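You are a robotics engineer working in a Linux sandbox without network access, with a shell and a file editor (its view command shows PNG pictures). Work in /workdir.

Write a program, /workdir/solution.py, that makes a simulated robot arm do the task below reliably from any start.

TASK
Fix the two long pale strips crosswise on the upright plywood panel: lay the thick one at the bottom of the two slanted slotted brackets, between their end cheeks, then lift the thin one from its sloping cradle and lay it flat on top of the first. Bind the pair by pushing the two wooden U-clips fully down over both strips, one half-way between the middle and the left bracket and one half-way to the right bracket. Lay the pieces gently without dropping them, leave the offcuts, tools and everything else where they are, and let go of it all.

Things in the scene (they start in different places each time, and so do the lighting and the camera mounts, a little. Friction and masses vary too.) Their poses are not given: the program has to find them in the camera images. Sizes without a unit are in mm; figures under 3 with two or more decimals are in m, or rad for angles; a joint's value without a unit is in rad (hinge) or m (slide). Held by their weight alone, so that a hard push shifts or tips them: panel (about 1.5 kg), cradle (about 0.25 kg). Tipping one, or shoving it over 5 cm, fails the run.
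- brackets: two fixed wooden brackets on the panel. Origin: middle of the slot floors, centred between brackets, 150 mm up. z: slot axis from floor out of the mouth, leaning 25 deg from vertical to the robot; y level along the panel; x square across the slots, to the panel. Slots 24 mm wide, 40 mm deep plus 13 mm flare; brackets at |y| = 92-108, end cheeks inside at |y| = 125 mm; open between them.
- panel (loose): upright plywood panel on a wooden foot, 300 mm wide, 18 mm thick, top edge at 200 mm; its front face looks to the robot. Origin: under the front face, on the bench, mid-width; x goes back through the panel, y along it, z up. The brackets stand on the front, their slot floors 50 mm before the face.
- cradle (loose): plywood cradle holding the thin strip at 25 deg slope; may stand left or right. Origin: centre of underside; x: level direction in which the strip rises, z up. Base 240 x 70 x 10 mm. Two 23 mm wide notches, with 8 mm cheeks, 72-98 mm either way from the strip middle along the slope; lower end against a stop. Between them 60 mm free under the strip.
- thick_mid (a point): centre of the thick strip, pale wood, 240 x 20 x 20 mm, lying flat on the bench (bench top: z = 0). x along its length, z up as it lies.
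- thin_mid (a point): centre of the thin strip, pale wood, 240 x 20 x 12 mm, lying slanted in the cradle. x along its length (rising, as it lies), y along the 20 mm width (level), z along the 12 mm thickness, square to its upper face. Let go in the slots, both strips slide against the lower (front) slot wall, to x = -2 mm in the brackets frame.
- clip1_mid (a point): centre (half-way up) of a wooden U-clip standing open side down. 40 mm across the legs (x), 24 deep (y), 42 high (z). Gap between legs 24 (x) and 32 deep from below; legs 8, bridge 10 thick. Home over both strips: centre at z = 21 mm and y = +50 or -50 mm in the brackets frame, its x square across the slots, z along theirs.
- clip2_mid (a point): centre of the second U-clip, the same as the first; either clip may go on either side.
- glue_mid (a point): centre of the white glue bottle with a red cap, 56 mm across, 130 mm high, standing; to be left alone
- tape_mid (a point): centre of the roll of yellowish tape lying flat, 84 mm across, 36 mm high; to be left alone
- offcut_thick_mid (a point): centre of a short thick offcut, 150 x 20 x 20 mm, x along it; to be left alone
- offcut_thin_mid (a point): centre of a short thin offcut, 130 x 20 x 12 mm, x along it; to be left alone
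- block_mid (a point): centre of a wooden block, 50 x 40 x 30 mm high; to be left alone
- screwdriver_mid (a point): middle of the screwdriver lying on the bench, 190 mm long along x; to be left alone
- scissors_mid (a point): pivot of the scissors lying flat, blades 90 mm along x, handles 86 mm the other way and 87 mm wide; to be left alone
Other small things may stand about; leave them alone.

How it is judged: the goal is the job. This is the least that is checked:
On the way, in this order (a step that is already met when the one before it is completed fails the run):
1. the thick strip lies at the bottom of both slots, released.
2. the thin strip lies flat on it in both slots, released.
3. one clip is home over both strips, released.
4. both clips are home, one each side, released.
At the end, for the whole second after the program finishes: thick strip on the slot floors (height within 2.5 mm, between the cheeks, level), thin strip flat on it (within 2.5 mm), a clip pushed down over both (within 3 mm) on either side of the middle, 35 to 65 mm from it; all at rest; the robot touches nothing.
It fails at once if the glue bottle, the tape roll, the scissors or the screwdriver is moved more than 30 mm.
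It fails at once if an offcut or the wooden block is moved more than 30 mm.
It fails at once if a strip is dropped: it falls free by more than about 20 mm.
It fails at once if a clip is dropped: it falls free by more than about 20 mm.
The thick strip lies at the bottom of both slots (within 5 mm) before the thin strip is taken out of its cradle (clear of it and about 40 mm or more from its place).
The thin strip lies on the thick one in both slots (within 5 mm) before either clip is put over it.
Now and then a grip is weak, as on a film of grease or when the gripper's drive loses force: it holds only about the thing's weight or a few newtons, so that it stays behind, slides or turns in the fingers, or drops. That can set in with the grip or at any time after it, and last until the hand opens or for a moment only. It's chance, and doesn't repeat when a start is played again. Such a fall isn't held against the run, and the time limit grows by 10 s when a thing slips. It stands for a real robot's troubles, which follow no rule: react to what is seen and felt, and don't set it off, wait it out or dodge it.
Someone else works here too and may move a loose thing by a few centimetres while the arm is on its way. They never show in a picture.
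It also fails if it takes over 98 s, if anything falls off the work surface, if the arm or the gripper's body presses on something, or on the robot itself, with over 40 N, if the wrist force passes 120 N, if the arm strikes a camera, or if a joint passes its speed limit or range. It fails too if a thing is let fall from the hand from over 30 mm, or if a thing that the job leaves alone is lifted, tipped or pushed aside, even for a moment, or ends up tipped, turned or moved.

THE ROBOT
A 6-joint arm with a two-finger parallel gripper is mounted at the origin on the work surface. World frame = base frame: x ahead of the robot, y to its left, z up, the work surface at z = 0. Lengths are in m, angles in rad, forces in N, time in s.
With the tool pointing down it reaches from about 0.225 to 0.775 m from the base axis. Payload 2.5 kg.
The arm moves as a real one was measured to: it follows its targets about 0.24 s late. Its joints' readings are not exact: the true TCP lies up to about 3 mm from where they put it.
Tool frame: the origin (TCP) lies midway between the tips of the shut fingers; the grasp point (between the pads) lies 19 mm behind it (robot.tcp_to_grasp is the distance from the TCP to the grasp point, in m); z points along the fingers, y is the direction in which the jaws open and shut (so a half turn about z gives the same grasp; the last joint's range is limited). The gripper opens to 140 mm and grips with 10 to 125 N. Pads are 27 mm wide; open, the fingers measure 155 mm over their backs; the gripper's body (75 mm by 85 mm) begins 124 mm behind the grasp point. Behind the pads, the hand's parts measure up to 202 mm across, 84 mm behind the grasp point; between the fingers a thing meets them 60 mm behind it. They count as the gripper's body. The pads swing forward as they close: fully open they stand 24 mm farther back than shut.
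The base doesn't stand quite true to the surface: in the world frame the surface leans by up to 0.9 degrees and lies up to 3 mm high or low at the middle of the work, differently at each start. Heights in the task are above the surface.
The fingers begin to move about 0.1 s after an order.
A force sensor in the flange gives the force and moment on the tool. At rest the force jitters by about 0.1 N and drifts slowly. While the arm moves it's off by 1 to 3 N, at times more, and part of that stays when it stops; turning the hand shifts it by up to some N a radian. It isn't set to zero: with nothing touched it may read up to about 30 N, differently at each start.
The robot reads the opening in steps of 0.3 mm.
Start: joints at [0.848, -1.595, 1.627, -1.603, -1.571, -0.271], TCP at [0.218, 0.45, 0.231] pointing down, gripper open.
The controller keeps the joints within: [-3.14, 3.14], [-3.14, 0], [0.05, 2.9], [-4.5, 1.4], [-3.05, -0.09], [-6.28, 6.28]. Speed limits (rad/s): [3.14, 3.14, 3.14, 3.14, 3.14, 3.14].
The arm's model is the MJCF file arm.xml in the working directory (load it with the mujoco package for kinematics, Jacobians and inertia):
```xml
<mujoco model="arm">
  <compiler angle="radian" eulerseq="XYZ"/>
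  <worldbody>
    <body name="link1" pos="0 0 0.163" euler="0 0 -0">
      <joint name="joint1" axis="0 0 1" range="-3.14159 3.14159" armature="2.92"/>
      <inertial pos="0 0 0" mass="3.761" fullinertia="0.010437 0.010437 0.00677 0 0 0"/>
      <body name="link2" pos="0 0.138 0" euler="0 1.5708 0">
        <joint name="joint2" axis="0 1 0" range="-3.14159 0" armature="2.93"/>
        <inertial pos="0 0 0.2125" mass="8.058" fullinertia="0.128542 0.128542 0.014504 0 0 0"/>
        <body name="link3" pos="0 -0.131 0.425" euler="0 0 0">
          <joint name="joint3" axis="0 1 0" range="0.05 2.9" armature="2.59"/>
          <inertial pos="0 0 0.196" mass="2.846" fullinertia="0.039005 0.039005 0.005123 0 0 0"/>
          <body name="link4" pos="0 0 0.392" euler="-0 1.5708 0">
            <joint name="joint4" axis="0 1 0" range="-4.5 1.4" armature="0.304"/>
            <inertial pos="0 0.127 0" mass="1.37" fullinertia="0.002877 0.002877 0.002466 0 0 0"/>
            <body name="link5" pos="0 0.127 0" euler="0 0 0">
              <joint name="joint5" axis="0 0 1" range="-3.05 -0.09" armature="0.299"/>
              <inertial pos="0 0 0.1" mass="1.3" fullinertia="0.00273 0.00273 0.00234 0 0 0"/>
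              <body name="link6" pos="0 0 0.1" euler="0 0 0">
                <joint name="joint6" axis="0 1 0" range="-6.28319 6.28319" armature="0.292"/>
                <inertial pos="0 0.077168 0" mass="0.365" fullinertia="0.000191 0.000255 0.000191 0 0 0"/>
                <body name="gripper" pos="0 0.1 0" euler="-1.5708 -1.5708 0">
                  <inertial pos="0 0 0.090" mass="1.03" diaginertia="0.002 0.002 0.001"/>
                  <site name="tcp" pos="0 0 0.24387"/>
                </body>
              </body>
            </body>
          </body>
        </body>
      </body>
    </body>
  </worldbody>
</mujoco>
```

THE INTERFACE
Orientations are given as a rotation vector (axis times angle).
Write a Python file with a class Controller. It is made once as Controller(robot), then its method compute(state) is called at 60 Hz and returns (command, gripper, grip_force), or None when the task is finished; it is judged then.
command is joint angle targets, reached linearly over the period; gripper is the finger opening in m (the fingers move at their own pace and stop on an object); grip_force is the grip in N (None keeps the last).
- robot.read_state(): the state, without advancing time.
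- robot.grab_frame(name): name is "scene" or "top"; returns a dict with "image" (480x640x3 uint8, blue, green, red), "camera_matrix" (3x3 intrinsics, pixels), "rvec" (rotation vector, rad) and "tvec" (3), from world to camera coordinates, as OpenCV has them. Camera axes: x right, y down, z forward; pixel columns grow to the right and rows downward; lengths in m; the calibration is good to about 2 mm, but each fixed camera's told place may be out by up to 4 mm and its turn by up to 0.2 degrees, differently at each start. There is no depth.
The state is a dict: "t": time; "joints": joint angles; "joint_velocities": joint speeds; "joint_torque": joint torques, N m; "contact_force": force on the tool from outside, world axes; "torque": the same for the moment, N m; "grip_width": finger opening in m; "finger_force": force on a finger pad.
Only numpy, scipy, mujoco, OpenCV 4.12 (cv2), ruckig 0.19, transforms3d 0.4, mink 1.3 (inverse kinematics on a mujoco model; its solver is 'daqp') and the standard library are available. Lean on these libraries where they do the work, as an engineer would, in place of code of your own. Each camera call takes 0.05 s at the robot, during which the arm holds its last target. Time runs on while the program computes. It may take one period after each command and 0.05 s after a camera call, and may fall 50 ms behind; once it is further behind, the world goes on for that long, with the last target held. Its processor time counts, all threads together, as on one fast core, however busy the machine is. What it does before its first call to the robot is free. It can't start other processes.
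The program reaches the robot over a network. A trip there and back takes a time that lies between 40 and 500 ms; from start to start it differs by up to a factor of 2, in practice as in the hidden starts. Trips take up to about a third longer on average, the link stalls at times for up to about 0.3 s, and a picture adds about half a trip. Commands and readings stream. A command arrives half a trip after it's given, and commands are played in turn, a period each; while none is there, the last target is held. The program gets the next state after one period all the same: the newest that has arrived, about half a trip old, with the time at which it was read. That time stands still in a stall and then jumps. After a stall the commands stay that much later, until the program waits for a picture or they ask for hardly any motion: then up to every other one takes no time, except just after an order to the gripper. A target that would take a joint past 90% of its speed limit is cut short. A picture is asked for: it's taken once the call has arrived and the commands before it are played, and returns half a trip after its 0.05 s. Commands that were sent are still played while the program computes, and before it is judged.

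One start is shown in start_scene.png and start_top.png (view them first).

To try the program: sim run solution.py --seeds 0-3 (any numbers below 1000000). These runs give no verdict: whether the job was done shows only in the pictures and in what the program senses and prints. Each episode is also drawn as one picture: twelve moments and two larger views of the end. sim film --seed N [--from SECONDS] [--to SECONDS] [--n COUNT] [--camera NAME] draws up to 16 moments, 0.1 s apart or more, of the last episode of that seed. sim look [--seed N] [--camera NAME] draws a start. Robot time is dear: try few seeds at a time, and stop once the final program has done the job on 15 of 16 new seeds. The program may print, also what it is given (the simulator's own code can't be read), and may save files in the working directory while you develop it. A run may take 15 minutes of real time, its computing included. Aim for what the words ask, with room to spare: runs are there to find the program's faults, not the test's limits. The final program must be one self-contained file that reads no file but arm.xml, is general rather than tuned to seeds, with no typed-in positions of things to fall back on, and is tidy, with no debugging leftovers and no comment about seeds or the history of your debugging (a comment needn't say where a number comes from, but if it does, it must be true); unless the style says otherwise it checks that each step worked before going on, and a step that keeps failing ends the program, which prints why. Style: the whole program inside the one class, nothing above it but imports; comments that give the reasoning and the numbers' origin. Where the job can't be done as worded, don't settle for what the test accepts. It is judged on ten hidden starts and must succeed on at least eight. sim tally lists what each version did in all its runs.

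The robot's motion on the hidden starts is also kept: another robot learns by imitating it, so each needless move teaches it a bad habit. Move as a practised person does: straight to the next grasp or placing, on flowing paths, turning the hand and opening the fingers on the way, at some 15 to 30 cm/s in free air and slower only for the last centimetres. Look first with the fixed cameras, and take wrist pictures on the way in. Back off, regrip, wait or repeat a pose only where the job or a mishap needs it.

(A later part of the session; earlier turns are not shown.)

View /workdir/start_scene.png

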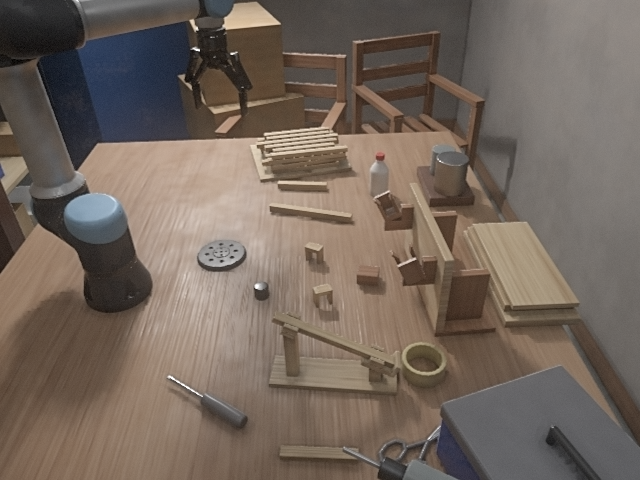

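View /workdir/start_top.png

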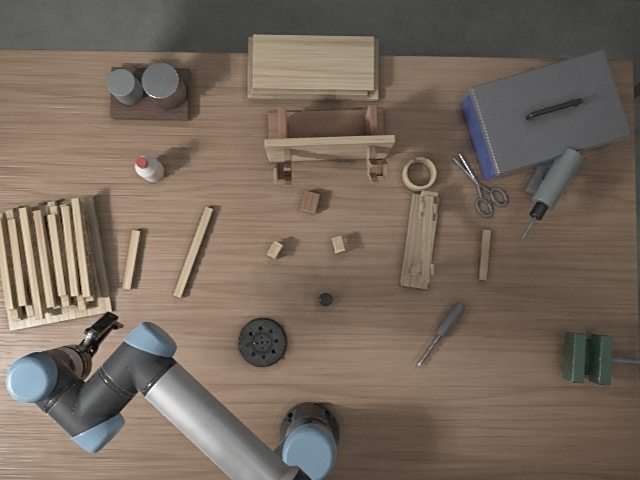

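```bash
cd /workdir/dev; cat > t1.py <<'E'
import pickle,cv2,numpy as np,time
D=[pickle.load(open(f'data/s{i}.pkl','rb')) for i in range(24)]
def cam(f):
    R=cv2.Rodrigues(np.array(f['rvec']))[0]; return f['camera_matrix'],R,np.array(f['tvec'])
def rect(f,o,u,v,size,img=None,flags=cv2.INTER_CUBIC):
    K,R,t=cam(f); H=K@np.c_[R@u,R@v,R@o+t]
    return cv2.warpPerspective(f['image'] if img is None else img,H,size,flags=flags|cv2.WARP_INVERSE_MAP)
if __name__=='__main__':
  for n in('top','scene'):
    C=np.array([-cam(d[n])[1].T@cam(d[n])[2] for d in D]);print(n,C.mean(0),C.std(0))
  print(D[0]['top']['rvec'],D[0]['top2']['rvec'],np.std(D[0]['top']['image'].astype(float)-D[0]['top2']['image']))
  A=np.array([rect(d['top'],np.array([1.1,.7,0]),np.array([0,-.001,0]),np.array([-.001,0,0]),(1400,1200)) for d in D]).mean(0)
  cv2.imwrite('/tmp/a.png',np.clip(A*1.4,0,255))
  ims=[]
  for i in (0,2,3,7,15,20):
    x={0:365,2:365,3:365,7:380,15:355,20:350}[i]
    ims.append(cv2.resize(np.clip(D[i]['scene']['image'][155:325,x:x+130]*1.3,0,255).astype('uint8'),None,fx=5,fy=5,interpolation=cv2.INTER_CUBIC))
  cv2.imwrite('/tmp/b.png',np.vstack([np.hstack(ims[:3]),np.hstack(ims[3:])]))
E
python t1.py
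```

View /tmp/a.png

View /tmp/b.png

```text
top [0.38400399 0.0022514  1.67877865] [0.01886097 0.01615009 0.00951295]
scene [ 0.4600976  -0.95851951  0.80459837] [0.01158485 0.01461903 0.01518162]
[ 2.16836633 -2.21277507  0.06565143] [ 2.16836633 -2.21277507  0.06565143] 2.0643767880395987
[ WARN:0@0.411] global loadsave.cpp:1063 imwrite_ Unsupported depth image for selected encoder is fallbacked to CV_8U.
```

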